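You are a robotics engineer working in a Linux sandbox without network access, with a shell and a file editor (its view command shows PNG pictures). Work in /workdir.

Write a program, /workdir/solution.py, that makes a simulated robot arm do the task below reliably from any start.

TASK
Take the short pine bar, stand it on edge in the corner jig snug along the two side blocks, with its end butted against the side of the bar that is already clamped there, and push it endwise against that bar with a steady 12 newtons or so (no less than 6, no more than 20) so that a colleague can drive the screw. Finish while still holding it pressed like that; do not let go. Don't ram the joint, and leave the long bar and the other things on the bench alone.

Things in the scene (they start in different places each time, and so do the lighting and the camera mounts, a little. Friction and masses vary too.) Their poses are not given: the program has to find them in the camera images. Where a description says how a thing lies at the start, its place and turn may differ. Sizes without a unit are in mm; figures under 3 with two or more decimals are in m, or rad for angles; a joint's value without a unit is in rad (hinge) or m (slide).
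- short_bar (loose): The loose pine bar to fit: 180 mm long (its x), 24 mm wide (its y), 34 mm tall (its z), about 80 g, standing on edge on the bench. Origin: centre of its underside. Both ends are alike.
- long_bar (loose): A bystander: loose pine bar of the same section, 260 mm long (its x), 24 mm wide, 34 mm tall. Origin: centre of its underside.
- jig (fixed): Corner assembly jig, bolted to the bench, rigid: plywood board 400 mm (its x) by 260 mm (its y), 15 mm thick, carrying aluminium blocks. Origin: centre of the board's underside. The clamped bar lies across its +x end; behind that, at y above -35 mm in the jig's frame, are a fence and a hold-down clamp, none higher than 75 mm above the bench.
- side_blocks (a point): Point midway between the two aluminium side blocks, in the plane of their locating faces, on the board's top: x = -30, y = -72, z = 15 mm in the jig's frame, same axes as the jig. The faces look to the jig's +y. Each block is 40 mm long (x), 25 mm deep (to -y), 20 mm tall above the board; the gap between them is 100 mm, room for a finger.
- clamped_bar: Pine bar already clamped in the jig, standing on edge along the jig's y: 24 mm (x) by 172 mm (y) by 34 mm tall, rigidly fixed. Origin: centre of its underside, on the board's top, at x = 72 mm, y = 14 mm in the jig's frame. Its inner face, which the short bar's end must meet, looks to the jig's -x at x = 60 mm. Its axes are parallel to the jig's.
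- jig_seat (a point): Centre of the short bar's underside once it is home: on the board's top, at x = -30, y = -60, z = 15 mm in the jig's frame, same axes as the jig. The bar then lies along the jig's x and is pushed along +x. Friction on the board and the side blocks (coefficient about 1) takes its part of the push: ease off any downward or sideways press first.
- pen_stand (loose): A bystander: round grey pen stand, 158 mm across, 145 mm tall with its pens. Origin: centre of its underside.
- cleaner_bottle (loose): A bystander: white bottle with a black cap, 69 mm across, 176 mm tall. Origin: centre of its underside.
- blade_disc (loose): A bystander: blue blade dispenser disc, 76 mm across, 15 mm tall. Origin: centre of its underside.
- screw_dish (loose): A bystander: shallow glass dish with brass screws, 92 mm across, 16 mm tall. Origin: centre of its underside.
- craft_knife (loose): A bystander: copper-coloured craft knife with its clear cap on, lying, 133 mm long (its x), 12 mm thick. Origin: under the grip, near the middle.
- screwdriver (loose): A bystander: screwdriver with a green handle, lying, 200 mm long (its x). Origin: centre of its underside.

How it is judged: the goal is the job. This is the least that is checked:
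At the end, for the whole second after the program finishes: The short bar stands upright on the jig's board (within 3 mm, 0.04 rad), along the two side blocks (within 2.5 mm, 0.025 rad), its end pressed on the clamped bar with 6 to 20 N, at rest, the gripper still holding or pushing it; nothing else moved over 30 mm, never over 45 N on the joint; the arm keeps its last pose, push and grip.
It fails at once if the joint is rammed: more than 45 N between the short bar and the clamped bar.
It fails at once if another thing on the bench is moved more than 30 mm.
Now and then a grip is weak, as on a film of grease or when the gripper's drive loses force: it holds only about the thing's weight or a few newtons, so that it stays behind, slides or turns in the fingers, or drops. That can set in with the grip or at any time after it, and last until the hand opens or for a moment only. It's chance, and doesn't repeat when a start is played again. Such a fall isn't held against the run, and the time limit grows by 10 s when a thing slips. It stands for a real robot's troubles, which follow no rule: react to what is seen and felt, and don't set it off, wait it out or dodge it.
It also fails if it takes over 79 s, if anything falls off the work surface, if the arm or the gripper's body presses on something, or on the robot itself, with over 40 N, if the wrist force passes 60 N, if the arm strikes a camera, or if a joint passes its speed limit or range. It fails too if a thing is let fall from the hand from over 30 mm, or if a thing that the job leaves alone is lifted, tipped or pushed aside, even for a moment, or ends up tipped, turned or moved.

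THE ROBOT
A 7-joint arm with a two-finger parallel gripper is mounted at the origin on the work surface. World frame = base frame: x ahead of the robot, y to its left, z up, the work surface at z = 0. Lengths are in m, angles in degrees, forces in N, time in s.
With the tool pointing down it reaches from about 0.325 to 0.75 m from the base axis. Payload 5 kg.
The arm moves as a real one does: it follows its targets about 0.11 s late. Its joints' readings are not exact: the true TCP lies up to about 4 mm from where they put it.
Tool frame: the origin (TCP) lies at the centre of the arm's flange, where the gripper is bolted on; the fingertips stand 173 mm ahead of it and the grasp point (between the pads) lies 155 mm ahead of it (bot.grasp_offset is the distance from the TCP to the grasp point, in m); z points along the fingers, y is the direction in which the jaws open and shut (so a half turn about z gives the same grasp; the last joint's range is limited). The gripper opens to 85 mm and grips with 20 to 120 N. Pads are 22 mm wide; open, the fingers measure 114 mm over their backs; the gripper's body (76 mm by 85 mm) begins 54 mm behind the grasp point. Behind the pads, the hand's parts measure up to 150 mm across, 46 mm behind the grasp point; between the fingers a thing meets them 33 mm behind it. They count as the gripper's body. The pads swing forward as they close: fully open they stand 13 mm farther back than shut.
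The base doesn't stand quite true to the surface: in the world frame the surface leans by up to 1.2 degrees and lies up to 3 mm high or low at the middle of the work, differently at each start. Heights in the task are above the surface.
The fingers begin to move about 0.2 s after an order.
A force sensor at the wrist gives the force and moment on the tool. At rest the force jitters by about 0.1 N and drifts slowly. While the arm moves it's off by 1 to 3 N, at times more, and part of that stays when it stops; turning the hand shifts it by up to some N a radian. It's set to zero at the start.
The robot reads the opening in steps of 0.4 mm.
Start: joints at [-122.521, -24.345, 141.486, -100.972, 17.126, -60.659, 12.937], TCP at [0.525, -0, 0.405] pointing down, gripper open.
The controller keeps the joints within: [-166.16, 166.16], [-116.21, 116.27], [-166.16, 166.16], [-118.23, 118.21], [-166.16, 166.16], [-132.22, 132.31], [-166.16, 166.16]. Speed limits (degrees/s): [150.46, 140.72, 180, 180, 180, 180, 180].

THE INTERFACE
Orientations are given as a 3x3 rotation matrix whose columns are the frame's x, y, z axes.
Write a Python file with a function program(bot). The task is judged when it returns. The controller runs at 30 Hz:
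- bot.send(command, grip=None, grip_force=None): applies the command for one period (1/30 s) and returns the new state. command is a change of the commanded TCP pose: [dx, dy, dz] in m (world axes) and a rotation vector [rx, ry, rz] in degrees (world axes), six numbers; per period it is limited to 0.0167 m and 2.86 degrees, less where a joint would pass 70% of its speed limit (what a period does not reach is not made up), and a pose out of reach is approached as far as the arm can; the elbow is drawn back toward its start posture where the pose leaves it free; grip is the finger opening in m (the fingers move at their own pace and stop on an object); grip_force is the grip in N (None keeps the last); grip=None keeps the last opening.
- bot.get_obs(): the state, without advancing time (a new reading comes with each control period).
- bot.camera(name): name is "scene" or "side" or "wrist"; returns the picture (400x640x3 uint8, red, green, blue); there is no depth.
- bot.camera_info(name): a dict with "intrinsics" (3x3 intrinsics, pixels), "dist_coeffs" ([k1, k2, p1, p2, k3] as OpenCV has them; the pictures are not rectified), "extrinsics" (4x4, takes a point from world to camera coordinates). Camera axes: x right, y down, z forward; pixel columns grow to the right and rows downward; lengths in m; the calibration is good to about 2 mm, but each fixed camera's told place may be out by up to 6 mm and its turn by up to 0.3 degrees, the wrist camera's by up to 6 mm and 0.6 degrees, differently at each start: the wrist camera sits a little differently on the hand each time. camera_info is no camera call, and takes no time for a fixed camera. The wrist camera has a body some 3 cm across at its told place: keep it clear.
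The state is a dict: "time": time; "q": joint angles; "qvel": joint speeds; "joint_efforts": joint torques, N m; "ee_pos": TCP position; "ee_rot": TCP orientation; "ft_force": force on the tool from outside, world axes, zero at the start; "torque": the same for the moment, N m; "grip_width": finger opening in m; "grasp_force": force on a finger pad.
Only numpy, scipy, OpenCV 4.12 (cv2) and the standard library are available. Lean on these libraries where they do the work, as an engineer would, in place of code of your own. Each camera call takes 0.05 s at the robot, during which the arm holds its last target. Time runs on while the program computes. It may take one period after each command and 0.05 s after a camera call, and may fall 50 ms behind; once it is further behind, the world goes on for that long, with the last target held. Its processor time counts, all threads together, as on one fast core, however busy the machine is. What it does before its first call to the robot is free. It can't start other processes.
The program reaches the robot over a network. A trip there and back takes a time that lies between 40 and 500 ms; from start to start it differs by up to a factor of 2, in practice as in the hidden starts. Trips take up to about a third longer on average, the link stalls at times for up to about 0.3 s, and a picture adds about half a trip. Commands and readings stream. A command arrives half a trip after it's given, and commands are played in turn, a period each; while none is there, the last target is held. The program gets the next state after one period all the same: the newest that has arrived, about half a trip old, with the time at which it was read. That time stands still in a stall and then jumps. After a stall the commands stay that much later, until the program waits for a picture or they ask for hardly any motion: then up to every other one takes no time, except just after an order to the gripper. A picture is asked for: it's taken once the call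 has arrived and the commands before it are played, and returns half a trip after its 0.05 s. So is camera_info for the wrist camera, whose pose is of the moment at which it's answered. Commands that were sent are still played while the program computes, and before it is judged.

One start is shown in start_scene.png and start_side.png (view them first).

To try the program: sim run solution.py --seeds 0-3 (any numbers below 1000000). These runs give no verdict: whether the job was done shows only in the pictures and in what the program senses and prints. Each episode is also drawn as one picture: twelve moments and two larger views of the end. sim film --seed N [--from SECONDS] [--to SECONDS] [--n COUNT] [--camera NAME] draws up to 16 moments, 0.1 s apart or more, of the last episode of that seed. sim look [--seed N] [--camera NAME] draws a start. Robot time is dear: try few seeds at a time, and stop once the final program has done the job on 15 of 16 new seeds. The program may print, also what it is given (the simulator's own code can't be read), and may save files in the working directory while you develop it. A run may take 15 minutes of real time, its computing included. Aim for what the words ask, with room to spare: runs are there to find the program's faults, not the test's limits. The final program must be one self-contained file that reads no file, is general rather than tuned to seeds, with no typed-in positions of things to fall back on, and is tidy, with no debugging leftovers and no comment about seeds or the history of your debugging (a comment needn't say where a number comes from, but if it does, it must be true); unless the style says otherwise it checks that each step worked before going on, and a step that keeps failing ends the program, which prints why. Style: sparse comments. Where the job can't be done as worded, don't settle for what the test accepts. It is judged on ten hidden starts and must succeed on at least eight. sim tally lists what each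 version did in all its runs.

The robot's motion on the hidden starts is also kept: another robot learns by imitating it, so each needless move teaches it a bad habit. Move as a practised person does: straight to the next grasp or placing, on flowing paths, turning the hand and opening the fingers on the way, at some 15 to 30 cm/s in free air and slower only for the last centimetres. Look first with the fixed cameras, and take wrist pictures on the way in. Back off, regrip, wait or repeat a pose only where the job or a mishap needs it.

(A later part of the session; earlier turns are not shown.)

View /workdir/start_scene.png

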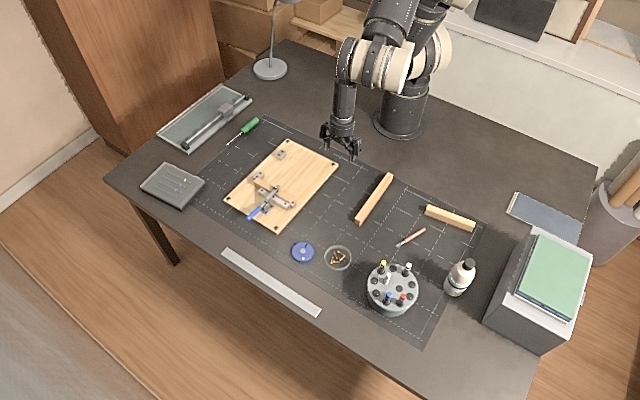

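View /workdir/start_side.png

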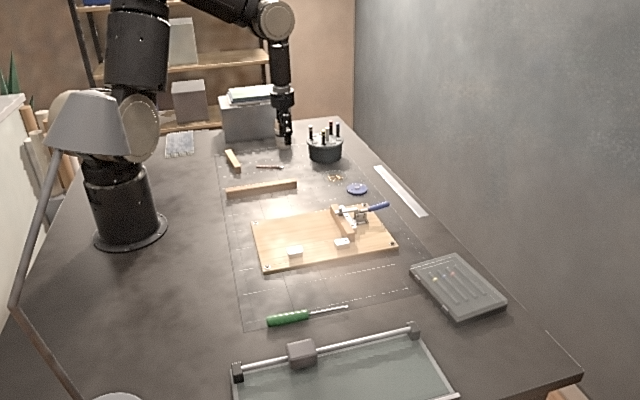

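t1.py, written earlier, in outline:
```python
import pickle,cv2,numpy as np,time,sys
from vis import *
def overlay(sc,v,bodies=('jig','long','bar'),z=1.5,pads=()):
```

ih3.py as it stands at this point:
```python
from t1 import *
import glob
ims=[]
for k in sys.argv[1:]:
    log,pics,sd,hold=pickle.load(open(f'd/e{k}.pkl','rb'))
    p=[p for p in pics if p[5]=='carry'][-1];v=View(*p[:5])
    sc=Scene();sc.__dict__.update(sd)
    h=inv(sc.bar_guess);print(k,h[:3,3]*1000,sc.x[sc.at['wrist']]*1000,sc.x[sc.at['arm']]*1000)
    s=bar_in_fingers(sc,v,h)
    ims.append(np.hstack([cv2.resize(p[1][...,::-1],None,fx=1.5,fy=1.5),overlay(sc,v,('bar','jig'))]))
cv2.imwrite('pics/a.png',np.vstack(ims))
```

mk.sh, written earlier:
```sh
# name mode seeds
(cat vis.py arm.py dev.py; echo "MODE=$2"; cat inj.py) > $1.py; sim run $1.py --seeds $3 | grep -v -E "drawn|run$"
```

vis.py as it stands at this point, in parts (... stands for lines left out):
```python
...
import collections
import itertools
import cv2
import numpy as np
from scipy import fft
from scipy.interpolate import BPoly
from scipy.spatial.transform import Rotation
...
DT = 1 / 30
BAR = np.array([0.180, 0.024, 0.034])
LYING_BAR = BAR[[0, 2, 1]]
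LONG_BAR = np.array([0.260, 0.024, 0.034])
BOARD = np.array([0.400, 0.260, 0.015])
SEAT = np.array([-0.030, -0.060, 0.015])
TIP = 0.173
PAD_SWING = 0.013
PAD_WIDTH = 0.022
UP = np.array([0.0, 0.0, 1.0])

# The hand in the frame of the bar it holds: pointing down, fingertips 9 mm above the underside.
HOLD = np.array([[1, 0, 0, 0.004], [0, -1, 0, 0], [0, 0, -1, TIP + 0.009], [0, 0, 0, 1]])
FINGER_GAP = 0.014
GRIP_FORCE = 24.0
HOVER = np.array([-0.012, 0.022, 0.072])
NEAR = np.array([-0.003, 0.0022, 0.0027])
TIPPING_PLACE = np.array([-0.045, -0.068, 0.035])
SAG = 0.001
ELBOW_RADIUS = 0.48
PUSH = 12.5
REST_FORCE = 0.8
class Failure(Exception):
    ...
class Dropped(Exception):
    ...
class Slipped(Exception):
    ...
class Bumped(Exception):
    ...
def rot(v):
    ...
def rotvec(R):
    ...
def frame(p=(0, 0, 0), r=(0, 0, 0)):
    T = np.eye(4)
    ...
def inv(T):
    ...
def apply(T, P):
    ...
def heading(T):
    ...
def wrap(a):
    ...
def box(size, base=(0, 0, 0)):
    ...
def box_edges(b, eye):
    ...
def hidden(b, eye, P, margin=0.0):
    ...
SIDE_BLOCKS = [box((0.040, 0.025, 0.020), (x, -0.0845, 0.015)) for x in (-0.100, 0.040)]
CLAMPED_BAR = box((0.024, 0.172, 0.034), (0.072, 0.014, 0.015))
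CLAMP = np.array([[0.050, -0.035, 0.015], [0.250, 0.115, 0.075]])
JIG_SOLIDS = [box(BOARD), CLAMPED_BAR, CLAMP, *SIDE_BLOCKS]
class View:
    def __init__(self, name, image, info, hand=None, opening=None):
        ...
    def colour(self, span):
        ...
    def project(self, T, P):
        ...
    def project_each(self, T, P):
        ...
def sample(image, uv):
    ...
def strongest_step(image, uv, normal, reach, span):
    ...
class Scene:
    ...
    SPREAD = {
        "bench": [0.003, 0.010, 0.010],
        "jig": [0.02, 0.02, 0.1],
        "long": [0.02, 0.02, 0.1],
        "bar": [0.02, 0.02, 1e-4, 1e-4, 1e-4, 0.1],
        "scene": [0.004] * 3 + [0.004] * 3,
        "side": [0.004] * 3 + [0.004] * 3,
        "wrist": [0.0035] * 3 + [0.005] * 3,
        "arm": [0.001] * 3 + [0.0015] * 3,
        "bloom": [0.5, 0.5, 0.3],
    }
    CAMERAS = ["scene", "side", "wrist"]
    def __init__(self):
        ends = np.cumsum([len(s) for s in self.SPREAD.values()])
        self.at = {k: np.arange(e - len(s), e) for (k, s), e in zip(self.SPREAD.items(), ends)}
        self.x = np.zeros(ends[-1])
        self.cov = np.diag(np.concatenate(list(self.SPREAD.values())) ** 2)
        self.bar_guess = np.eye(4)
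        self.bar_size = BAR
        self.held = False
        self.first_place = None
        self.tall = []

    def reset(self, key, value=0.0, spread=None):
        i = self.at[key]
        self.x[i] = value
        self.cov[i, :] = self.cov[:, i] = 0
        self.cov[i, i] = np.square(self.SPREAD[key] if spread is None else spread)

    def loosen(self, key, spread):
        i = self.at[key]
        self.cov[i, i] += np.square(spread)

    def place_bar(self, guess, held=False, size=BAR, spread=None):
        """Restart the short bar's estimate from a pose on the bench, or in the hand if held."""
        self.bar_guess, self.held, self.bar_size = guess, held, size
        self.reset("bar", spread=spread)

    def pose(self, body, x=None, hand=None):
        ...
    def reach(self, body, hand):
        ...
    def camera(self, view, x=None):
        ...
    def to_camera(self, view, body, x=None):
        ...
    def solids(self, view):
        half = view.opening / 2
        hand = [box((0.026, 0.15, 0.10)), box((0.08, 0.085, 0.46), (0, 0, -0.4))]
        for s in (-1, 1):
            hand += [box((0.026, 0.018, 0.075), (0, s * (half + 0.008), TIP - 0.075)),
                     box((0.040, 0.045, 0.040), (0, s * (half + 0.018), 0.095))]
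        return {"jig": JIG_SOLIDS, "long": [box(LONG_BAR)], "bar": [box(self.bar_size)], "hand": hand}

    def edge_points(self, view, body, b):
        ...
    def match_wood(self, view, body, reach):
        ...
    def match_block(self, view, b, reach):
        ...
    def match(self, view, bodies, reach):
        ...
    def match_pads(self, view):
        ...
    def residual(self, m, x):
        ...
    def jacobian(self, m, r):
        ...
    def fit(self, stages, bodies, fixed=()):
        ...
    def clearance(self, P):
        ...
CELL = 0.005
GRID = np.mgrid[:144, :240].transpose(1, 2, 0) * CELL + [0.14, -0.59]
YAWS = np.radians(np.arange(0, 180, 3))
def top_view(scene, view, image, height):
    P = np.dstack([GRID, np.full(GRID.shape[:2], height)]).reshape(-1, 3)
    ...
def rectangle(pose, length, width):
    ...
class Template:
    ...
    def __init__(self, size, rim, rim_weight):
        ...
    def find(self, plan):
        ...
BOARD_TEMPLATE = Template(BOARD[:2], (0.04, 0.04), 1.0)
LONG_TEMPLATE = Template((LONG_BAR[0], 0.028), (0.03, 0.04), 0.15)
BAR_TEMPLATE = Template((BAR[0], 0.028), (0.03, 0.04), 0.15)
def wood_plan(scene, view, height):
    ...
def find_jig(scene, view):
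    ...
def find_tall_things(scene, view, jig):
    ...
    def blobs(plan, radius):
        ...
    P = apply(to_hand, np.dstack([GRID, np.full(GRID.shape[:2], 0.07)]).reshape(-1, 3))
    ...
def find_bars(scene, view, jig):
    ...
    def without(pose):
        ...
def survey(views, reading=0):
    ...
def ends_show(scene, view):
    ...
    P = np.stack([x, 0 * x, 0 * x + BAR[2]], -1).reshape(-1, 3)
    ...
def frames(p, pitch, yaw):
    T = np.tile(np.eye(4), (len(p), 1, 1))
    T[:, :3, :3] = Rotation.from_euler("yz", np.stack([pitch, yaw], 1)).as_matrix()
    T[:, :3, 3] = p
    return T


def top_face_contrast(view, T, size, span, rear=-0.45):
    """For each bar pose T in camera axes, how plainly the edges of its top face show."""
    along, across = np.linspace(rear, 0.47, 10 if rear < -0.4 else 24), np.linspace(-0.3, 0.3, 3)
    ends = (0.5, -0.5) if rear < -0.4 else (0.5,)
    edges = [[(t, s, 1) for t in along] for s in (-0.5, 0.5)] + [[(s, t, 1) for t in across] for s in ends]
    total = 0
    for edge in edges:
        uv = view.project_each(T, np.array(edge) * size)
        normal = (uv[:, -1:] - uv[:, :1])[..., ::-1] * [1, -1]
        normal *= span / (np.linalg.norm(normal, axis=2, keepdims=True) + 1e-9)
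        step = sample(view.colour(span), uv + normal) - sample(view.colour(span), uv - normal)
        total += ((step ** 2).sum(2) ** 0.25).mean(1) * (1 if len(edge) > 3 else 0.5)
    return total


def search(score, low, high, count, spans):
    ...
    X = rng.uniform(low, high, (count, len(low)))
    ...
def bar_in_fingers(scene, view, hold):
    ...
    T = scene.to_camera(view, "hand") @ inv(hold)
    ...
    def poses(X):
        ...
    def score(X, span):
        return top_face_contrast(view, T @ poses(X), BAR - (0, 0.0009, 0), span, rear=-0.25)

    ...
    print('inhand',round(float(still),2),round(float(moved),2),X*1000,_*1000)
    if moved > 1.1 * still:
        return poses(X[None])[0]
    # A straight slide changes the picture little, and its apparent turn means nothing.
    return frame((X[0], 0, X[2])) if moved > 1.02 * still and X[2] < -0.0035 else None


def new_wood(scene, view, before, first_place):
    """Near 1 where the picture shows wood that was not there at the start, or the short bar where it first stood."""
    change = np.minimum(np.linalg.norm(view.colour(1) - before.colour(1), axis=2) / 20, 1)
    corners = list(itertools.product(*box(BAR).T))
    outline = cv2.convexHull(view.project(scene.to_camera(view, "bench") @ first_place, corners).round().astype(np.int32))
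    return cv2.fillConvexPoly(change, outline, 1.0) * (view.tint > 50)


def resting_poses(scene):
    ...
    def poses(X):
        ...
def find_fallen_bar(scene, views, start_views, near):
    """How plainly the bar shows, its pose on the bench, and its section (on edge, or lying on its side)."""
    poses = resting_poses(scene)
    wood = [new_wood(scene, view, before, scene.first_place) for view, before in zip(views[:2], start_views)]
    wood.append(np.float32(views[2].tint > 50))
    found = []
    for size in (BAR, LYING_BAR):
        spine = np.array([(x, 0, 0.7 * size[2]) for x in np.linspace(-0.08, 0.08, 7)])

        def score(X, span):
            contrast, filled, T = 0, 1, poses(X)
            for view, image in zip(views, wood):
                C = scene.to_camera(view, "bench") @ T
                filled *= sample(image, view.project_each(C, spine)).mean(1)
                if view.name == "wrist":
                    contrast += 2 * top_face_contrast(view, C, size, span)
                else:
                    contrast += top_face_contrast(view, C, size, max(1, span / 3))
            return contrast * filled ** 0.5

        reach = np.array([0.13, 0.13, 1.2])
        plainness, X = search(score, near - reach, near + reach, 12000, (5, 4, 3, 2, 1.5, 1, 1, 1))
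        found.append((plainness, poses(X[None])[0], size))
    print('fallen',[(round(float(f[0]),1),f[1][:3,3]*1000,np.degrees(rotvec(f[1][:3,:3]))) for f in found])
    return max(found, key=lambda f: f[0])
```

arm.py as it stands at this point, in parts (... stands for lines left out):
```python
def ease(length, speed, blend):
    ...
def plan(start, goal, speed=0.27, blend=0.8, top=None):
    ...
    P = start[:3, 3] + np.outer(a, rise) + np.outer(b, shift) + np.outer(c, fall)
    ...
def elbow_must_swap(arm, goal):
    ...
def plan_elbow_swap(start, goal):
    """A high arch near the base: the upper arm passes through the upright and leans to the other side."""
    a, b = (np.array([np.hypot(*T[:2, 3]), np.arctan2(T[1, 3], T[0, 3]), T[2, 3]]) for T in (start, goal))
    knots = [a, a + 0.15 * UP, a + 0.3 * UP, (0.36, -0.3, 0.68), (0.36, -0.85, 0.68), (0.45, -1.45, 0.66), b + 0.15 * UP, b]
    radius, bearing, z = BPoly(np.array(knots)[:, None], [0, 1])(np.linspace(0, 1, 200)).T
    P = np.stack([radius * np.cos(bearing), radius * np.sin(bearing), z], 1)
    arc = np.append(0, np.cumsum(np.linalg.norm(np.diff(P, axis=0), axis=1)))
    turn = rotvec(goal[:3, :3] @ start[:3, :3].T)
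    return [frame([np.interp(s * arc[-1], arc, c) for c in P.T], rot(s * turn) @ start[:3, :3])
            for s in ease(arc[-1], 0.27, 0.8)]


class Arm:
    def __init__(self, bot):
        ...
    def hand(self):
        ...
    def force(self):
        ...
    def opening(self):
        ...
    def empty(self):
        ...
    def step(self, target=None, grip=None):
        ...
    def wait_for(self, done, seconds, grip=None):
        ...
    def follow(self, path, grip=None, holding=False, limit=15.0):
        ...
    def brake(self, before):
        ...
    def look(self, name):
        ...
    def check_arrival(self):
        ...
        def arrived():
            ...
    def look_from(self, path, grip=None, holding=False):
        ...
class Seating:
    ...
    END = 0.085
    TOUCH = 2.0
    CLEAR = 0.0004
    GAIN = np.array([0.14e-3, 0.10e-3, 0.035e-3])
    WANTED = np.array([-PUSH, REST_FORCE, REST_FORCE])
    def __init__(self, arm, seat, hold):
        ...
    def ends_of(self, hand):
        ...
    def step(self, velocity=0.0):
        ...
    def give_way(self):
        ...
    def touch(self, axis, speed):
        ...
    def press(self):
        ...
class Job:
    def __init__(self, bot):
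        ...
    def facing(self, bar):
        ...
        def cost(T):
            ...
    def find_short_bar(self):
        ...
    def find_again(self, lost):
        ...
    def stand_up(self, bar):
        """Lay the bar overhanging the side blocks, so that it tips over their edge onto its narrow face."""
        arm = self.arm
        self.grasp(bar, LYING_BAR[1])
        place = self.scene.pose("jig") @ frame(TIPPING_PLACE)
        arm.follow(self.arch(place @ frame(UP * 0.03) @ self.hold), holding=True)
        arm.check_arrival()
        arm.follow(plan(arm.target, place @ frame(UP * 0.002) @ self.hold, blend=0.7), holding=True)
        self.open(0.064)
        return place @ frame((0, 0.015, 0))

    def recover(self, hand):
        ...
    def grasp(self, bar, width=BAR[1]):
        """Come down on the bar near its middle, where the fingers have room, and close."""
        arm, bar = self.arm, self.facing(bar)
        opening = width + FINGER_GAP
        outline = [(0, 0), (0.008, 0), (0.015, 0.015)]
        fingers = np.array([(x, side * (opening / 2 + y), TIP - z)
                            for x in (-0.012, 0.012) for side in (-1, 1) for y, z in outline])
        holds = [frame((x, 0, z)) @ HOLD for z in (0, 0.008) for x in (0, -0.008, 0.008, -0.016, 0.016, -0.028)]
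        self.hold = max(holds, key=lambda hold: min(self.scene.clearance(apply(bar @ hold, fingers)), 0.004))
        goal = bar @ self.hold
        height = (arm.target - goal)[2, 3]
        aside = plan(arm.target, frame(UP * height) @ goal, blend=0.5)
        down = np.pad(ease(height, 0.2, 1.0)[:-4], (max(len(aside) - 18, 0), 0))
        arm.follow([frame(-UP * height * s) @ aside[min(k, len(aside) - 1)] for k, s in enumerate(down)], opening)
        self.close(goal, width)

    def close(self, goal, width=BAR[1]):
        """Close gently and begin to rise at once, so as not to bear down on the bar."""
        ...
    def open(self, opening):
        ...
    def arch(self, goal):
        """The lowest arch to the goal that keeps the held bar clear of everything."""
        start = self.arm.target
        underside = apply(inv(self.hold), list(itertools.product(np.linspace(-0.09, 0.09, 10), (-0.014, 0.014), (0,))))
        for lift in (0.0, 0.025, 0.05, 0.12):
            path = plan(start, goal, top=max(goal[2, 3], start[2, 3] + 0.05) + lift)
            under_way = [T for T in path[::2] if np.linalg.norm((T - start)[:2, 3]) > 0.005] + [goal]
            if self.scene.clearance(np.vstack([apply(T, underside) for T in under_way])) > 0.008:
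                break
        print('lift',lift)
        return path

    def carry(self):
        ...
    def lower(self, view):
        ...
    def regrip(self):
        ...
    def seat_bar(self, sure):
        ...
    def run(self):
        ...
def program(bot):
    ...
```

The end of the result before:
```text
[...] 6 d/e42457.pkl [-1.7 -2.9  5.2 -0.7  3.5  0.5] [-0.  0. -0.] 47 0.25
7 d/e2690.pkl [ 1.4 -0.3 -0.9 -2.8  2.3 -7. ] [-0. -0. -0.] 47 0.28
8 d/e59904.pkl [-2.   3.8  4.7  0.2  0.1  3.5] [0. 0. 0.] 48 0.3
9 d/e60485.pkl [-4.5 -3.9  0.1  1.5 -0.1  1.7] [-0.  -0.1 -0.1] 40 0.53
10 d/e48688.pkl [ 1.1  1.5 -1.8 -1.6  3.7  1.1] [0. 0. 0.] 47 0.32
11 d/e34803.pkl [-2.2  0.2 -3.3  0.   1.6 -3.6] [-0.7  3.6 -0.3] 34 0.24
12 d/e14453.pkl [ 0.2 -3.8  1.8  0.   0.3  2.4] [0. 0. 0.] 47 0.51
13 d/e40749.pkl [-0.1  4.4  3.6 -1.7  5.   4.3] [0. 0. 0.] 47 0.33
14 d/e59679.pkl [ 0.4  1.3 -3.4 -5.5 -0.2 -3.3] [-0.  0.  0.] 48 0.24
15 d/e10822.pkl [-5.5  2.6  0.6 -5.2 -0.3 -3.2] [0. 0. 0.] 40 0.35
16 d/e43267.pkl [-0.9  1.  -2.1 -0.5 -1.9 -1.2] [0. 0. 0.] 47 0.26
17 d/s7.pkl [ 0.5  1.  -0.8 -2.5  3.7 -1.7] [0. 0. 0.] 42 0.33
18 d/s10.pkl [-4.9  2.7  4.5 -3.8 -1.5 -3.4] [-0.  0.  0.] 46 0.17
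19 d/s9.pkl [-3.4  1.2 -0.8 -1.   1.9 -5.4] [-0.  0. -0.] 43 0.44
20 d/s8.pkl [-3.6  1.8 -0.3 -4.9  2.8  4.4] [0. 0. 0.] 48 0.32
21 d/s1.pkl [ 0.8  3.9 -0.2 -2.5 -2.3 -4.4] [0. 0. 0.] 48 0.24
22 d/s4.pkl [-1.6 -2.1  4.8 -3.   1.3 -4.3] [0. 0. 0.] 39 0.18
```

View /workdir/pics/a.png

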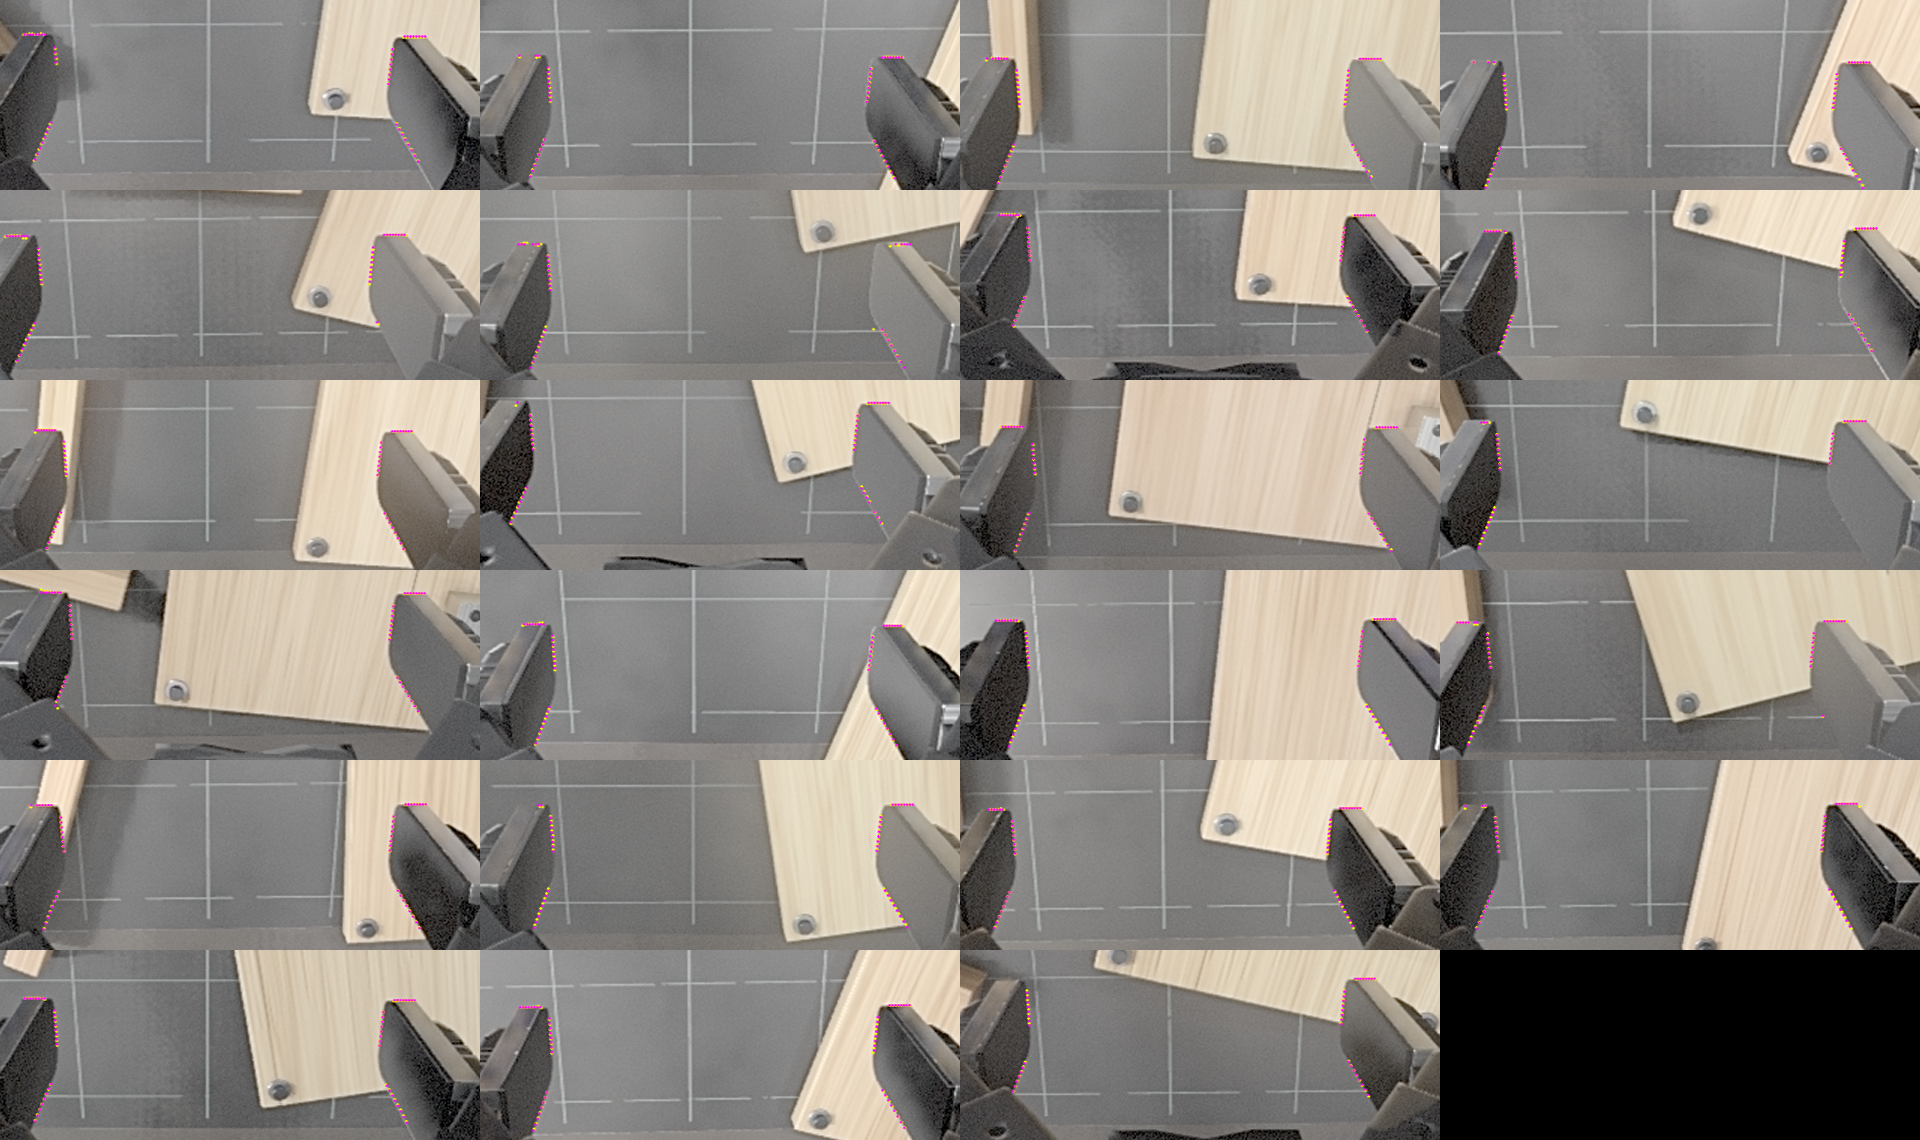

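```bash
cd /workdir; python - <<'E'
import re
s=open('vis.py').read()
s=re.sub(r"    print\('(inhand|fallen)'.*\n","",s)
s=s.replace("        self.bar_size = BAR\n","").replace("box(self.bar_size)","box(BAR)")
s=s.replace("def reset(self, key, value=0.0, spread=None):","def reset(self, key, value=0.0):").replace("np.square(self.SPREAD[key] if spread is None else spread)","np.square(self.SPREAD[key])")
s=s.replace("held=False, size=BAR, spread=None):","held=False):").replace("self.bar_guess, self.held, self.bar_size = guess, held, size","self.bar_guess, self.held = guess, held").replace('self.reset("bar", spread=spread)','self.reset("bar")')
s=s.replace('''    outline = cv2.convexHull(view.project(scene.to_camera(view, "bench") @ first_place, corners).round().astype(np.int32))
    return cv2.fillConvexPoly(change, outline, 1.0)''','''    pixels = view.project(scene.to_camera(view, "bench") @ scene.first_place, corners).round().astype(np.int32)
    return cv2.fillConvexPoly(change, cv2.convexHull(pixels), 1.0)''').replace("before, first_place):","before):").replace("before, scene.first_place)","before)")
s=s.replace('''def top_face_contrast(view, T, size, span, rear=-0.45):
    """For each bar pose T in camera axes, how plainly the edges of its top face show."""
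    along, across = np.linspace(rear, 0.47, 10 if rear < -0.4 else 24), np.linspace(-0.3, 0.3, 3)
    ends = (0.5, -0.5) if rear < -0.4 else (0.5,)
''','''def top_face_contrast(view, T, size, span, held=False):
    """For each bar pose T in camera axes, how plainly the top face's edges show. The hand hides a held bar's rear."""
    along = np.linspace(-0.25, 0.47, 24) if held else np.linspace(-0.45, 0.47, 10)
    across, ends = np.linspace(-0.3, 0.3, 3), (0.5,) if held else (0.5, -0.5)
''').replace("span, rear=-0.25)","span, held=True)")
s=s.replace('''HOVER = np''','''# Offsets of the bar from the seat: for the picture, and where touch takes over.
HOVER = np''')
open('vis.py','w').write(s)
s=open('arm.py').read()
s=s.replace("        print('lift',lift)\n","")
s=s.replace('''        arm.follow([frame(-UP * height * s) @ aside[min(k, len(aside) - 1)] for k, s in enumerate(down)], opening)
''','''        try:
            arm.follow([frame(-UP * height * s) @ aside[min(k, len(aside) - 1)] for k, s in enumerate(down)], opening)
        except Bumped:
            raise Dropped(goal) from None
''')
s=s.replace('''    knots = [a, a + 0.15 * UP, a + 0.3 * UP, (0.36, -0.3, 0.68), (0.36, -0.85, 0.68), (0.45, -1.45, 0.66), b + 0.15 * UP, b]
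''','''    aloft = [(0.36, -0.3, 0.68), (0.36, -0.85, 0.68), (0.45, -1.45, 0.66)]
    knots = [a, a + 0.15 * UP, a + 0.3 * UP, *aloft, b + 0.15 * UP, b]
''')
s=s.replace('''        arm.check_arrival()
        arm.follow(plan(arm.target, place''','''        if not arm.check_arrival():
            raise Failure("the arm cannot reach the side blocks")
        arm.follow(plan(arm.target, place''')
open('arm.py','w').write(s)
E
cat vis.py arm.py dev.py > e1.py; awk 'length>120' vis.py arm.py; python -m pyflakes e1.py 2>&1 | head
(sh mk.sh i3 "('drop',1,'carry',12)" 19 > o1.txt & sim run e1.py --seeds 20-22 > o3.txt; wait); cat o1.txt o3.txt
```

```text
seed 19: ran (6.44 s, 0.65 s of it while the program computed)
  peaks (forces smoothed over 0.04 s; joint_speed as a share of its limit): {'wrist_N': 13.3, 'joint_speed': 0.6}
  printed:
    log 58242
    EXC Bumped find_short_bar 3.7
    Stopped: the hand met an obstacle.
    after [-1.27 -0.41  0.21] [-1.27 -1.01 -0.92] [0.23 1.21 0.41]
    qmax [123.  24. 166. 118.  17.  61.  13.] {'find_short_bar': 18, 'after': 1}
seed 20: ran (23.92 s, 0.8 s of it while the program computed)
  peaks (forces smoothed over 0.04 s; joint_speed as a share of its limit): {'wrist_N': 26.81, 'joint_speed': 0.7}
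  printed:
    log 8973
    touch 15.7 [-3.    2.2   0.77 -3.    2.2   0.77] [ 2.36 -0.3   8.42] [-0.14  0.04  0.04]
    touch 17.7 [-3.   -0.42  1.05 -3.   -0.5   1.05] [-0.61  7.06 -1.21] [0.04 0.06 0.11]
    press 21.2 [-0.28 -0.77  0.85 -0.28 -0.84  0.85] [-11.65   1.88   2.16] [-0.02 -0.1   0.08]
    The bar is seated and held against the clamped bar with 11.7 N.
    after [-11.82   1.97   1.23] [-11.89   1.91   1.12] [-11.59   2.28   1.42]
    qmax [138. 102. 144. 118. 101.  96.  83.] {'find_short_bar': 5, 'grasp': 5, 'close': 6, 'carry': 6, 'lower': 2, 'seat_bar': 1, 'touch': 29, 'press': 17, 'after': 12}
seed 21: ran (38.33 s, 0.82 s of it while the program computed)
  peaks (forces smoothed over 0.04 s; joint_speed as a share of its limit): {'wrist_N': 17.94, 'joint_speed': 0.38}
  printed:
    log 24497
    EXC Slipped touch 19.4
    touch 19.4 [-7.    4.2  -6.05 -7.    4.2  -6.05] [ 0.11 -0.02  0.16] [0.01 0.04 0.01]
    The bar has moved in the fingers; taking it afresh.
    touch 25.1 [-6.93  4.55 -0.56 -6.93  4.55 -0.54] [-2.78  1.38 11.95] [-0.17 -0.11  0.01]
    touch 27.9 [-6.93  0.32 -0.26 -6.93  0.32 -0.25] [-2.13  9.79 -0.08] [ 0.02 -0.07  0.08]
    press 35.6 [ 2.84  1.29 -0.07  2.84  1.28 -0.05] [-13.2    1.88   1.15] [-0.01 -0.22  0.18]
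    The bar is seated and held against the clamped bar with 13.2 N.
    after [-13.32   1.6    0.46] [-13.96   1.15   0.27] [-13.32   1.6    0.73]
    qmax [159.  54. 163. 110.  41.  61.  92.] {'find_short_bar': 2, 'grasp': 2, 'close': 18, 'carry': 3, 'lower': 1, 'seat_bar': 1, 'touch': 18, 'open': 1, 'regrip': 10, 'press': 14, 'after': 14}
seed 22: ran (20.17 s, 0.81 s of it while the program computed)
  peaks (forces smoothed over 0.04 s; joint_speed as a share of its limit): {'wrist_N': 17.38, 'joint_speed': 0.2}
  printed:
    log 3828
    touch 12.5 [-3.    2.2   1.66 -3.    2.2   1.6 ] [-0.25 -0.04  0.22] [ 0.01 -0.05  0.  ]
    touch 14.5 [-3.    1.17  1.66 -3.    0.79  1.6 ] [ 0.24  4.83 -0.88] [ 0.01  0.02 -0.16]
    press 17.5 [1.93 0.52 1.7  1.93 0.14 1.64] [-12.71   2.08   2.6 ] [-0.04 -0.28  0.13]
    The bar is seated and held against the clamped bar with 12.7 N.
    after [-13.02   1.92   2.43] [-13.13   1.6    2.31] [-12.75   2.05   2.63]
    qmax [163.  60. 159. 112.  29.  61.  29.] {'find_short_bar': 2, 'grasp': 2, 'close': 10, 'carry': 9, 'lower': 1, 'seat_bar': 1, 'touch': 19, 'press': 14, 'after': 13}
seed 20 drawn, picture: /workdir/pics/film_51_20.png
seed 21 drawn, picture: /workdir/pics/film_51_21.png
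seed 22 drawn, picture: /workdir/pics/film_51_22.png
3 run
```

```bash
cd /workdir; cat lq.py; python - <<'E'
from t1 import *
log,pics,sd,hold=pickle.load(open('d/e58242.pkl','rb'))
sc=Scene();sc.__dict__.update(sd);print(sc.pose('bar')[:3,3],np.degrees(heading(sc.pose('bar'))),sc.pose('jig')[:3,3],np.degrees(heading(sc.pose('jig'))))
for t,o,T in log[:-1][:110:2]: print(t[:5],round(o['time'],2),T[:3,3]*1000,round(np.degrees(heading(T))),(o['ee_pos']-T[:3,3])*1000,np.array(o['q']),np.array(o['ft_force']))
E
python ih3.py 24497; sim film --seed 19 --n 8 --camera scene | tail -1
```

View /workdir/pics/a.png

```text
import pickle,sys
from vis import *
np.set_printoptions(precision=1,suppress=True,linewidth=200,floatmode='fixed')
L=pickle.load(open(sys.argv[1],'rb'))[0];R=L.pop()[:3,:3]
for l in L[::int(sys.argv[2])]:
  if float(sys.argv[3])<l[1]['time']<float(sys.argv[4]):
    print(l[0][:5],f"{l[1]['time']:.2f}",l[1]['q'].round().astype(int),l[2][:3,3]@R*1000,(l[1]['ee_pos']-l[2][:3,3])@R*1000,l[1]['ft_force']@R,np.degrees(rotvec(l[1]['ee_rot']@l[2][:3,:3].T)))
[ 0.4  0.2 -0. ] 73.05505685482049 [ 0.6 -0.2 -0. ] -14.684199426550135
find_ 1.66 [524.7   0.1 404.5] 0 [ 0.1 -0.1  0.1] [-122.5  -24.3  141.5 -101.    17.1  -60.7   12.9] [-0. -0.  0.]
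find_ 1.72 [524.    1.4 403.8] 0 [ 0.8 -1.4  0.7] [-122.5  -24.3  141.5 -101.    17.1  -60.7   12.9] [-0.   0.1 -0.1]
find_ 1.77 [522.2   4.4 402.3] 1 [ 2.7 -4.4  2.3] [-122.5  -24.3  141.5 -101.    17.1  -60.7   12.9] [ 0.  -0.  -0.1]
find_ 1.86 [519.1   9.4 399.6] 3 [ 5.7 -9.4  4.9] [-122.5  -24.3  141.5 -101.    17.1  -60.7   12.9] [ 0.2 -0.1  0.2]
find_ 1.91 [514.8  16.6 395.9] 5 [  9.8 -16.5   8.5] [-122.5  -24.3  141.5 -101.1   17.1  -60.6   12.9] [0.1 0.1 0.1]
find_ 2.0 [509.3  25.6 391.2] 8 [ 13.9 -24.2  11.6] [-122.2  -24.1  141.6 -101.5   16.9  -60.2   12.5] [0.5 0.1 0.6]
find_ 2.05 [502.9  36.3 385.7] 11 [ 18.6 -32.3  15.3] [-121.8  -23.9  141.8 -102.1   16.7  -59.8   12.2] [ 0.9 -1.2 -0.2]
find_ 2.12 [495.7  48.2 379.5] 15 [ 22.3 -38.5  18.3] [-121.   -23.5  142.3 -103.1   16.4  -59.1   11.6] [ 0.5 -0.7 -0.2]
find_ 2.2 [488.   60.9 372.9] 19 [ 23.9 -40.7  19.8] [-119.5  -22.6  143.  -104.8   15.8  -57.8   10.5] [-0.2 -0.3  0.1]
find_ 2.27 [479.9  74.2 366. ] 23 [ 26.  -43.6  22.1] [-118.1  -21.8  143.7 -106.4   15.2  -56.6    9.5] [ 0.1 -0.3 -0.2]
find_ 2.33 [471.8  87.7 359. ] 27 [ 27.8 -46.   24.2] [-116.7  -21.   144.5 -108.1   14.7  -55.3    8.4] [0.3 0.6 0.2]
find_ 2.39 [463.5 101.3 351.9] 31 [ 29.9 -49.2  26.1] [-115.3  -20.3  145.4 -109.6   14.1  -54.     7.4] [-1.2 -0.4 -0.3]
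find_ 2.44 [455.2 114.9 344.8] 35 [ 32.3 -53.1  28.3] [-114.2  -19.8  146.3 -111.    13.7  -52.8    6.5] [-0.6 -0.6 -0.8]
find_ 2.44 [447.  128.6 337.7] 39 [ 40.6 -66.8  35.4] [-114.2  -19.8  146.3 -111.    13.7  -52.8    6.5] [-0.6 -0.6 -0.8]
find_ 2.44 [438.7 142.2 330.7] 44 [ 48.8 -80.4  42.5] [-114.2  -19.8  146.3 -111.    13.7  -52.8    6.5] [-0.6 -0.6 -0.8]
find_ 2.67 [430.4 155.8 323.6] 48 [ 32.  -51.3  29.9] [-109.7  -18.1  150.6 -115.9   12.   -48.4    3. ] [-1.2  1.6 -0.9]
find_ 2.71 [422.1 169.4 316.5] 52 [ 39.5 -62.7  36.5] [-109.5  -18.1  150.8 -116.    12.   -48.3    2.8] [-0.8  1.6 -0.3]
find_ 2.78 [413.8 183.  309.4] 56 [ 48.6 -77.3  42.8] [-109.6  -18.2  150.7 -116.1   11.8  -47.9    2.5] [ 0.8 -0.9  0.9]
find_ 2.87 [405.9 196.  302.7] 60 [ 52.2 -84.7  42.6] [-109.8  -18.2  152.9 -117.3   10.5  -46.5    2.5] [ 0.8 -2.1  0. ]
find_ 2.92 [398.9 207.5 296.7] 64 [ 52.7 -83.7  42.1] [-111.2  -17.8  158.  -117.9    8.2  -45.8    4. ] [-0.2 -1.5 -0.6]
find_ 2.96 [393.  217.1 291.7] 67 [ 54.  -84.5  43.9] [-112.6  -17.6  161.5 -118.1    7.   -45.4    4.4] [-0.4  0.9 -1.1]
find_ 3.05 [391.1 220.4 290.2] 68 [ 50.  -74.9  40.2] [-114.6  -17.6  166.1 -118.1    6.4  -44.3    2.4] [ -1.4 -10.3   0.4]
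find_ 3.12 [394.5 215.3 294. ] 66 [ 46.7 -62.6  32.1] [-113.4  -18.4  165.5 -118.2    6.7  -43.4   -0.5] [ 2.  -3.3  3. ]
find_ 3.17 [400.7 205.9 301. ] 63 [ 36.9 -41.9  20.6] [-112.2  -19.2  165.6 -118.2    7.1  -42.9   -2.2] [ 0.7 -0.2  1.1]
find_ 3.23 [408.6 194.  309.8] 60 [ 22.4 -12.4   4.4] [-110.3  -20.3  165.9 -118.2    7.6  -42.1   -4.7] [-1.3  2.3  0.5]
find_ 3.33 [416.9 181.5 319.2] 56 [  3.8  24.5 -16.5] [-107.4  -22.2  166.1 -118.2    8.4  -40.9   -8.5] [-0.7  2.4 -0.6]
find_ 3.39 [425.3 168.9 328.6] 52 [ -9.6  48.3 -31.6] [-106.   -23.2  166.1 -118.2    8.8  -40.3  -10.4] [-0.9  1.2 -0.5]
find_ 3.45 [433.1 157.1 337.4] 48 [-20.1  64.9 -43.1] [-105.4  -23.7  166.  -118.1    9.1  -40.1  -11.1] [-2.   1.6 -1. ]
find_ 3.52 [438.1 149.6 343. ] 46 [-23.8  70.6 -47.1] [-105.4  -23.6  165.6 -117.9    9.3  -40.6  -11. ] [-1.6  1.2 -0.7]
find_ 3.6 [440.2 146.5 345.3] 45 [-17.8  61.9 -39.9] [-106.3  -22.7  164.2 -117.2    9.7  -42.2   -9.9] [-0.5  1.  -0.2]
find_ 3.66 [440.7 145.8 345.8] 45 [-10.1  50.8 -30.8] [-107.3  -21.8  162.8 -116.5   10.   -43.6   -8.9] [-0.9  0.7 -0.6]
after 3.73 [440.7 145.7 345.9] 45 [  0.4  34.9 -17.8] [-108.5  -20.7  161.  -115.4   10.4  -45.5   -7.5] [-1.3 -0.1  0.2]
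after 3.8 [440.7 145.7 345.9] 45 [ 9.1 21.4 -7.2] [-109.6  -20.   159.4 -114.2   10.8  -47.3   -6.2] [-0.1  1.3 -0.2]
after 3.84 [440.7 145.7 345.9] 45 [14.1 13.6 -1.4] [-110.2  -19.7  158.5 -113.5   11.   -48.3   -5.4] [ 0.3  0.2 -0.9]
after 3.93 [440.7 145.7 345.9] 45 [22.1  0.9  7.1] [-111.2  -19.4  157.1 -112.3   11.3  -49.9   -4.3] [-0.  -1.   0.3]
after 3.98 [440.7 145.7 345.9] 45 [23.8 -2.1  8.6] [-111.5  -19.5  156.7 -112.1   11.4  -50.3   -4. ] [-0.3 -0.4  0.2]
after 4.03 [440.7 145.7 345.9] 45 [24.  -2.3  8.5] [-111.5  -19.6  156.7 -111.9   11.4  -50.5   -3.9] [-0.5  0.3 -0.2]
after 4.13 [440.7 145.7 345.9] 45 [22.7  0.2  6.7] [-111.3  -19.9  156.8 -111.9   11.5  -50.6   -3.8] [-0.8  0.1 -0.5]
after 4.2 [440.7 145.7 345.9] 45 [22.1  2.   5.8] [-111.1  -20.1  156.9 -111.9   11.5  -50.6   -3.7] [-0.8  0.8 -0.3]
after 4.26 [440.7 145.7 345.9] 45 [21.9  2.9  5.5] [-111.   -20.1  156.9 -111.9   11.5  -50.6   -3.7] [-0.4  0.4 -0.1]
after 4.32 [440.7 145.7 345.9] 45 [21.8  3.3  5.6] [-110.9  -20.1  156.9 -111.9   11.5  -50.6   -3.7] [-0.6  0.3  0.1]
after 4.35 [440.7 145.7 345.9] 45 [21.8  3.3  5.7] [-110.9  -20.1  156.9 -111.9   11.5  -50.6   -3.7] [-0.6  0.1  0.1]
after 4.44 [440.7 145.7 345.9] 45 [21.8  3.3  6.1] [-110.9  -20.   156.9 -111.9   11.5  -50.6   -3.7] [-0.6  0.5  0.1]
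after 4.53 [440.7 145.7 345.9] 45 [21.8  3.4  6.4] [-110.9  -20.   156.9 -111.9   11.5  -50.6   -3.7] [-0.7  0.5  0. ]
after 4.59 [440.7 145.7 345.9] 45 [21.9  3.2  6.5] [-110.9  -20.   156.8 -111.9   11.5  -50.6   -3.7] [-0.4  0.5 -0.1]
after 4.67 [440.7 145.7 345.9] 45 [22.   3.   6.6] [-111.   -20.   156.8 -111.9   11.5  -50.6   -3.7] [-0.3  0.4 -0.2]
after 4.72 [440.7 145.7 345.9] 45 [22.1  2.8  6.6] [-111.   -20.   156.8 -111.9   11.5  -50.6   -3.7] [-0.4  0.2 -0.3]
after 4.79 [440.7 145.7 345.9] 45 [22.2  2.5  6.6] [-111.   -20.   156.8 -111.9   11.5  -50.6   -3.7] [-0.5  0.1 -0.2]
24497 [  4.    0.  183.5] [-2.4 -1.5 -1.1 -6.3  8.2 -1.6] [ 0.2  0.2 -0.6 -0.2  0.1  0.6]
picture: /workdir/pics/part_4_19.png
```

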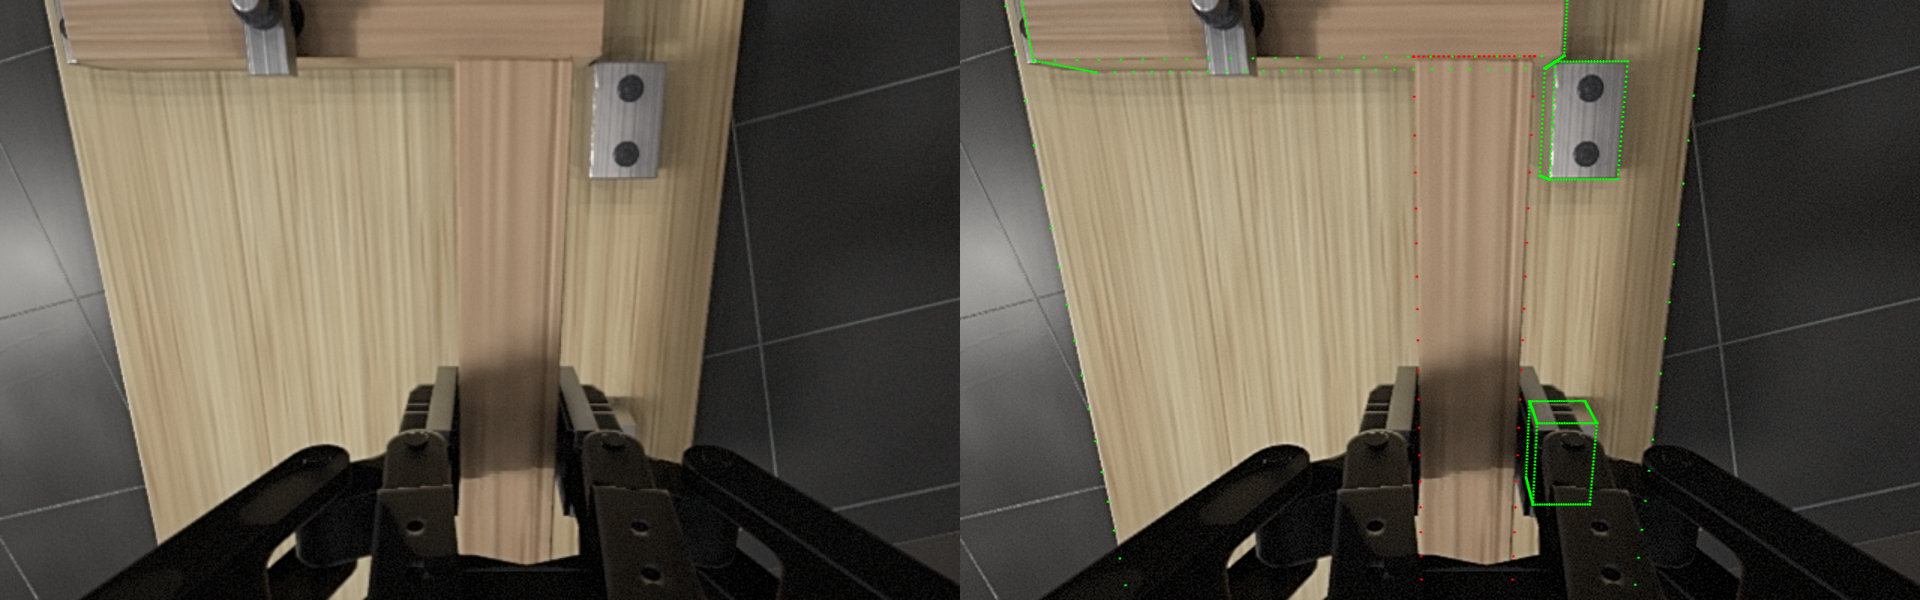

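```bash
cd /workdir; cat ctl.py kin2.py sw3.py; cat looks.txt | head -50
```

```text
from kin2 import *
LIM=np.radians([166.16,116.2,166.16,118.2,166.16,132.2,166.16]);VM=np.radians([150,140,180,180,180,180,180])*.7/30
def stepq(q,G,k,it=3):
    q1=q.copy()
    for i in range(it):
        T,J=fk(q1);Jp=J.T@np.linalg.inv(J@J.T+1e-4*np.eye(6))
        d=Jp@err(G,T)
        if i==0: n=np.linalg.svd(J)[2][-1];d=d+k*n*(n@(Q0-q1))
        hit=abs(q1+d)>LIM
        if hit.any():
            d0=np.where(hit,np.clip(q1+d,-LIM,LIM)-q1,0);J2=J*~hit
            d=d0+J2.T@np.linalg.solve(J2@J2.T+1e-3*np.eye(6),err(G,T)-J@d0)
        q1=np.clip(q1+d,-LIM,LIM)
    return q1
def sim(q,path,k):
    out=[]
    for G in path: q=stepq(q,G,k);out.append(q)
    return np.degrees(out)
if __name__=='__main__':
  for f in ('d/e26444.pkl','d/e43267.pkl','d/e50909.pkl'):
    L=pickle.load(open(f,'rb'))[0][:-1][:330]
    Qm=np.array([l[1]['q'] for l in L])
    for k in (0,.005,.01,.02,.04,.08,.15):
        Q=sim(Q0,[l[2] for l in L],k);print(f,k,min(round(float(abs(Q[:-d]-Qm[d:]).mean()),2) for d in range(4,13)),Q[-1],Qm[-1])
import pickle,numpy as np
from vis import *
np.set_printoptions(precision=0,suppress=True,linewidth=200)
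OFF=np.array([[0,0,0],[0,.1104,.3626],[0,0,.4212],[0,-.0956,0],[0,0,.3402],[0,-.0692,0],[0,0,.1995]])
AX=np.array([[0,0,1],[0,1,0],[0,0,1],[0,-1,0],[0,0,1],[0,-1,0],[0,0,1.]])
Q0=np.radians([-122.521,-24.345,141.486,-100.972,17.126,-60.659,12.937])
def fk(q):
    T=np.eye(4);A=[];P=[]
    for o,a,v in zip(OFF,AX,q):
        T=T@frame(o,a*v);A.append(T[:3,:3]@a);P.append(T[:3,3])
    T=T@frame(r=(0,0,np.pi));A=np.array(A)
    return T,np.vstack([np.cross(A,T[:3,3]-np.array(P)).T,A.T])
def err(G,T): return np.append((G-T)[:3,3],rotvec(G[:3,:3]@T[:3,:3].T))
def family(G):
    q=Q0.copy()
    for g in np.linspace(0,1,30):
        T,J=fk(q);q+=np.linalg.pinv(J)@err(G,T)*min(1,.1+g)
    out=[]
    for k in range(200):
        T,J=fk(q);n=np.linalg.svd(J)[2][-1];n*=np.sign(n@(Q0-q)) 
        q+=np.linalg.pinv(J)@err(G,T)+n*(n@(Q0-q))*.2
    out.append(q.copy());prev=np.eye(7)[4]
    for k in range(50):
        T,J=fk(q);n=np.linalg.svd(J)[2][-1];n*=np.sign(n@prev);prev=n
        q+=np.linalg.pinv(J)@err(G,T)+n*.06;out.append(q.copy())
    return np.degrees(out)
if __name__=='__main__':
  print(fk(Q0)[0]*1000)
  D=np.diag([1.,-1,-1,1])
  for x,y,yaw in ((.401,-.3835,-14),(.367,-.3335,-16),(.4725,-.293,3),(.44,-.40,10),(.40,-.2,0)):
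    for sh in (0,.03):
      for pitch in (-20,-10,0,10,20):
        G=frame((x,y,.012),(0,0,np.radians(yaw)))@frame((sh,0,.022),(0,np.radians(pitch),0))@frame((0,0,.16))@D
        F=family(G);print(x,y,sh,pitch,F[0],'best',F[F[:,0].argmax()])
from sw2 import *
def over(start, goal, z, r1, b1, r2, b2):
    def polar(T): return np.array([np.hypot(*T[:2, 3]), np.arctan2(T[1, 3], T[0, 3]), T[2, 3]])
    a, b = polar(start), polar(goal)
    up=np.array([0,0,1.])
    knots = [a, a + 0.15*up, (r1, b1, z), (r1, (b1+b2)/2, z), (r2, b2, z), b+0.15*up, b]
    r, bearing, z = BPoly(np.array(knots)[:, None], [0, 1])(np.linspace(0, 1, 200)).T
    P = np.stack([r * np.cos(bearing), r * np.sin(bearing), z], 1)
    arc = np.append(0, np.cumsum(np.linalg.norm(np.diff(P, axis=0), axis=1)))
    turn = rotvec(goal[:3, :3] @ start[:3, :3].T)
    return [frame([np.interp(s * arc[-1], arc, c) for c in P.T], rot(s * turn) @ start[:3, :3]) for s in ease(arc[-1], 0.27, 0.8)]
CASES=[]
for k,B,C in ((0.003,(.515,37,.18),(.555,-43.7)),(.03,(.6,18,.18),(.6,-38)),(.03,(.49,10,.18),(.52,-44.5)),(.003,(.6,43,.18),(.6,-38)),(.003,(.55,10,.18),(.58,-40)),(.03,(.5,40,.18),(.55,-42))):
    B=pose(pol(*B),50);E=pose(pol(*C,.2),-10);H=frame((-.007,.024,.07))@E
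    CASES.append((k,B,H,E,np.radians(sim(Q0,plan(pose((.525,0,.405),0),B),k)[-1])))
def trial(a):
    res=[]
    for k,B,H,E,q in CASES:
        p1=over(B,H,*a);Q=sim(q,p1+plan(H,E,.1)[::2],k)
        res.append((Q[-1,1],abs(np.diff(Q[:len(p1)],axis=0)).max(),len(p1)/30))
        if not 30<Q[-1,1]<65: return 99,a,res
    return max(r[1] for r in res),a,res
if __name__=='__main__':
  g=np.random.default_rng(0)
  R=Pool(4).map(trial,[tuple(g.uniform([.58,.2,-.3,.25,-1.5],[.74,.42,.5,.5,-.7]).round(2)) for i in range(240)],2)
  print(sum(r[0]<99 for r in R))
  for v,a,res in sorted(R,key=lambda r:r[0])[:14]: print(round(v,1),[float(x) for x in a],*[f"{q:.0f} v{v:.1f} t{t:.1f}|" for q,v,t in res])
picture: /workdir/pics/look_2.png
picture: /workdir/pics/look_3.png
picture: /workdir/pics/look_4.png
picture: /workdir/pics/look_5.png
picture: /workdir/pics/look_6.png
picture: /workdir/pics/look_7.png
picture: /workdir/pics/look_8.png
picture: /workdir/pics/look_9.png
picture: /workdir/pics/look_10.png
picture: /workdir/pics/look_11.png
picture: /workdir/pics/look_12.png
picture: /workdir/pics/look_13.png
picture: /workdir/pics/look_14.png
picture: /workdir/pics/look_15.png
picture: /workdir/pics/look_16.png
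picture: /workdir/pics/look_17.png
picture: /workdir/pics/look_18.png
picture: /workdir/pics/look_19.png
picture: /workdir/pics/look_20.png
picture: /workdir/pics/look_21.png
picture: /workdir/pics/look_22.png
picture: /workdir/pics/look_23.png
picture: /workdir/pics/look_24.png
picture: /workdir/pics/look_25.png
picture: /workdir/pics/look_26.png
picture: /workdir/pics/look_27.png
picture: /workdir/pics/look_28.png
picture: /workdir/pics/look_29.png
picture: /workdir/pics/look_30.png
picture: /workdir/pics/look_31.png
picture: /workdir/pics/look_32.png
picture: /workdir/pics/look_33.png
picture: /workdir/pics/look_34.png
picture: /workdir/pics/look_35.png
picture: /workdir/pics/look_36.png
picture: /workdir/pics/look_37.png
```

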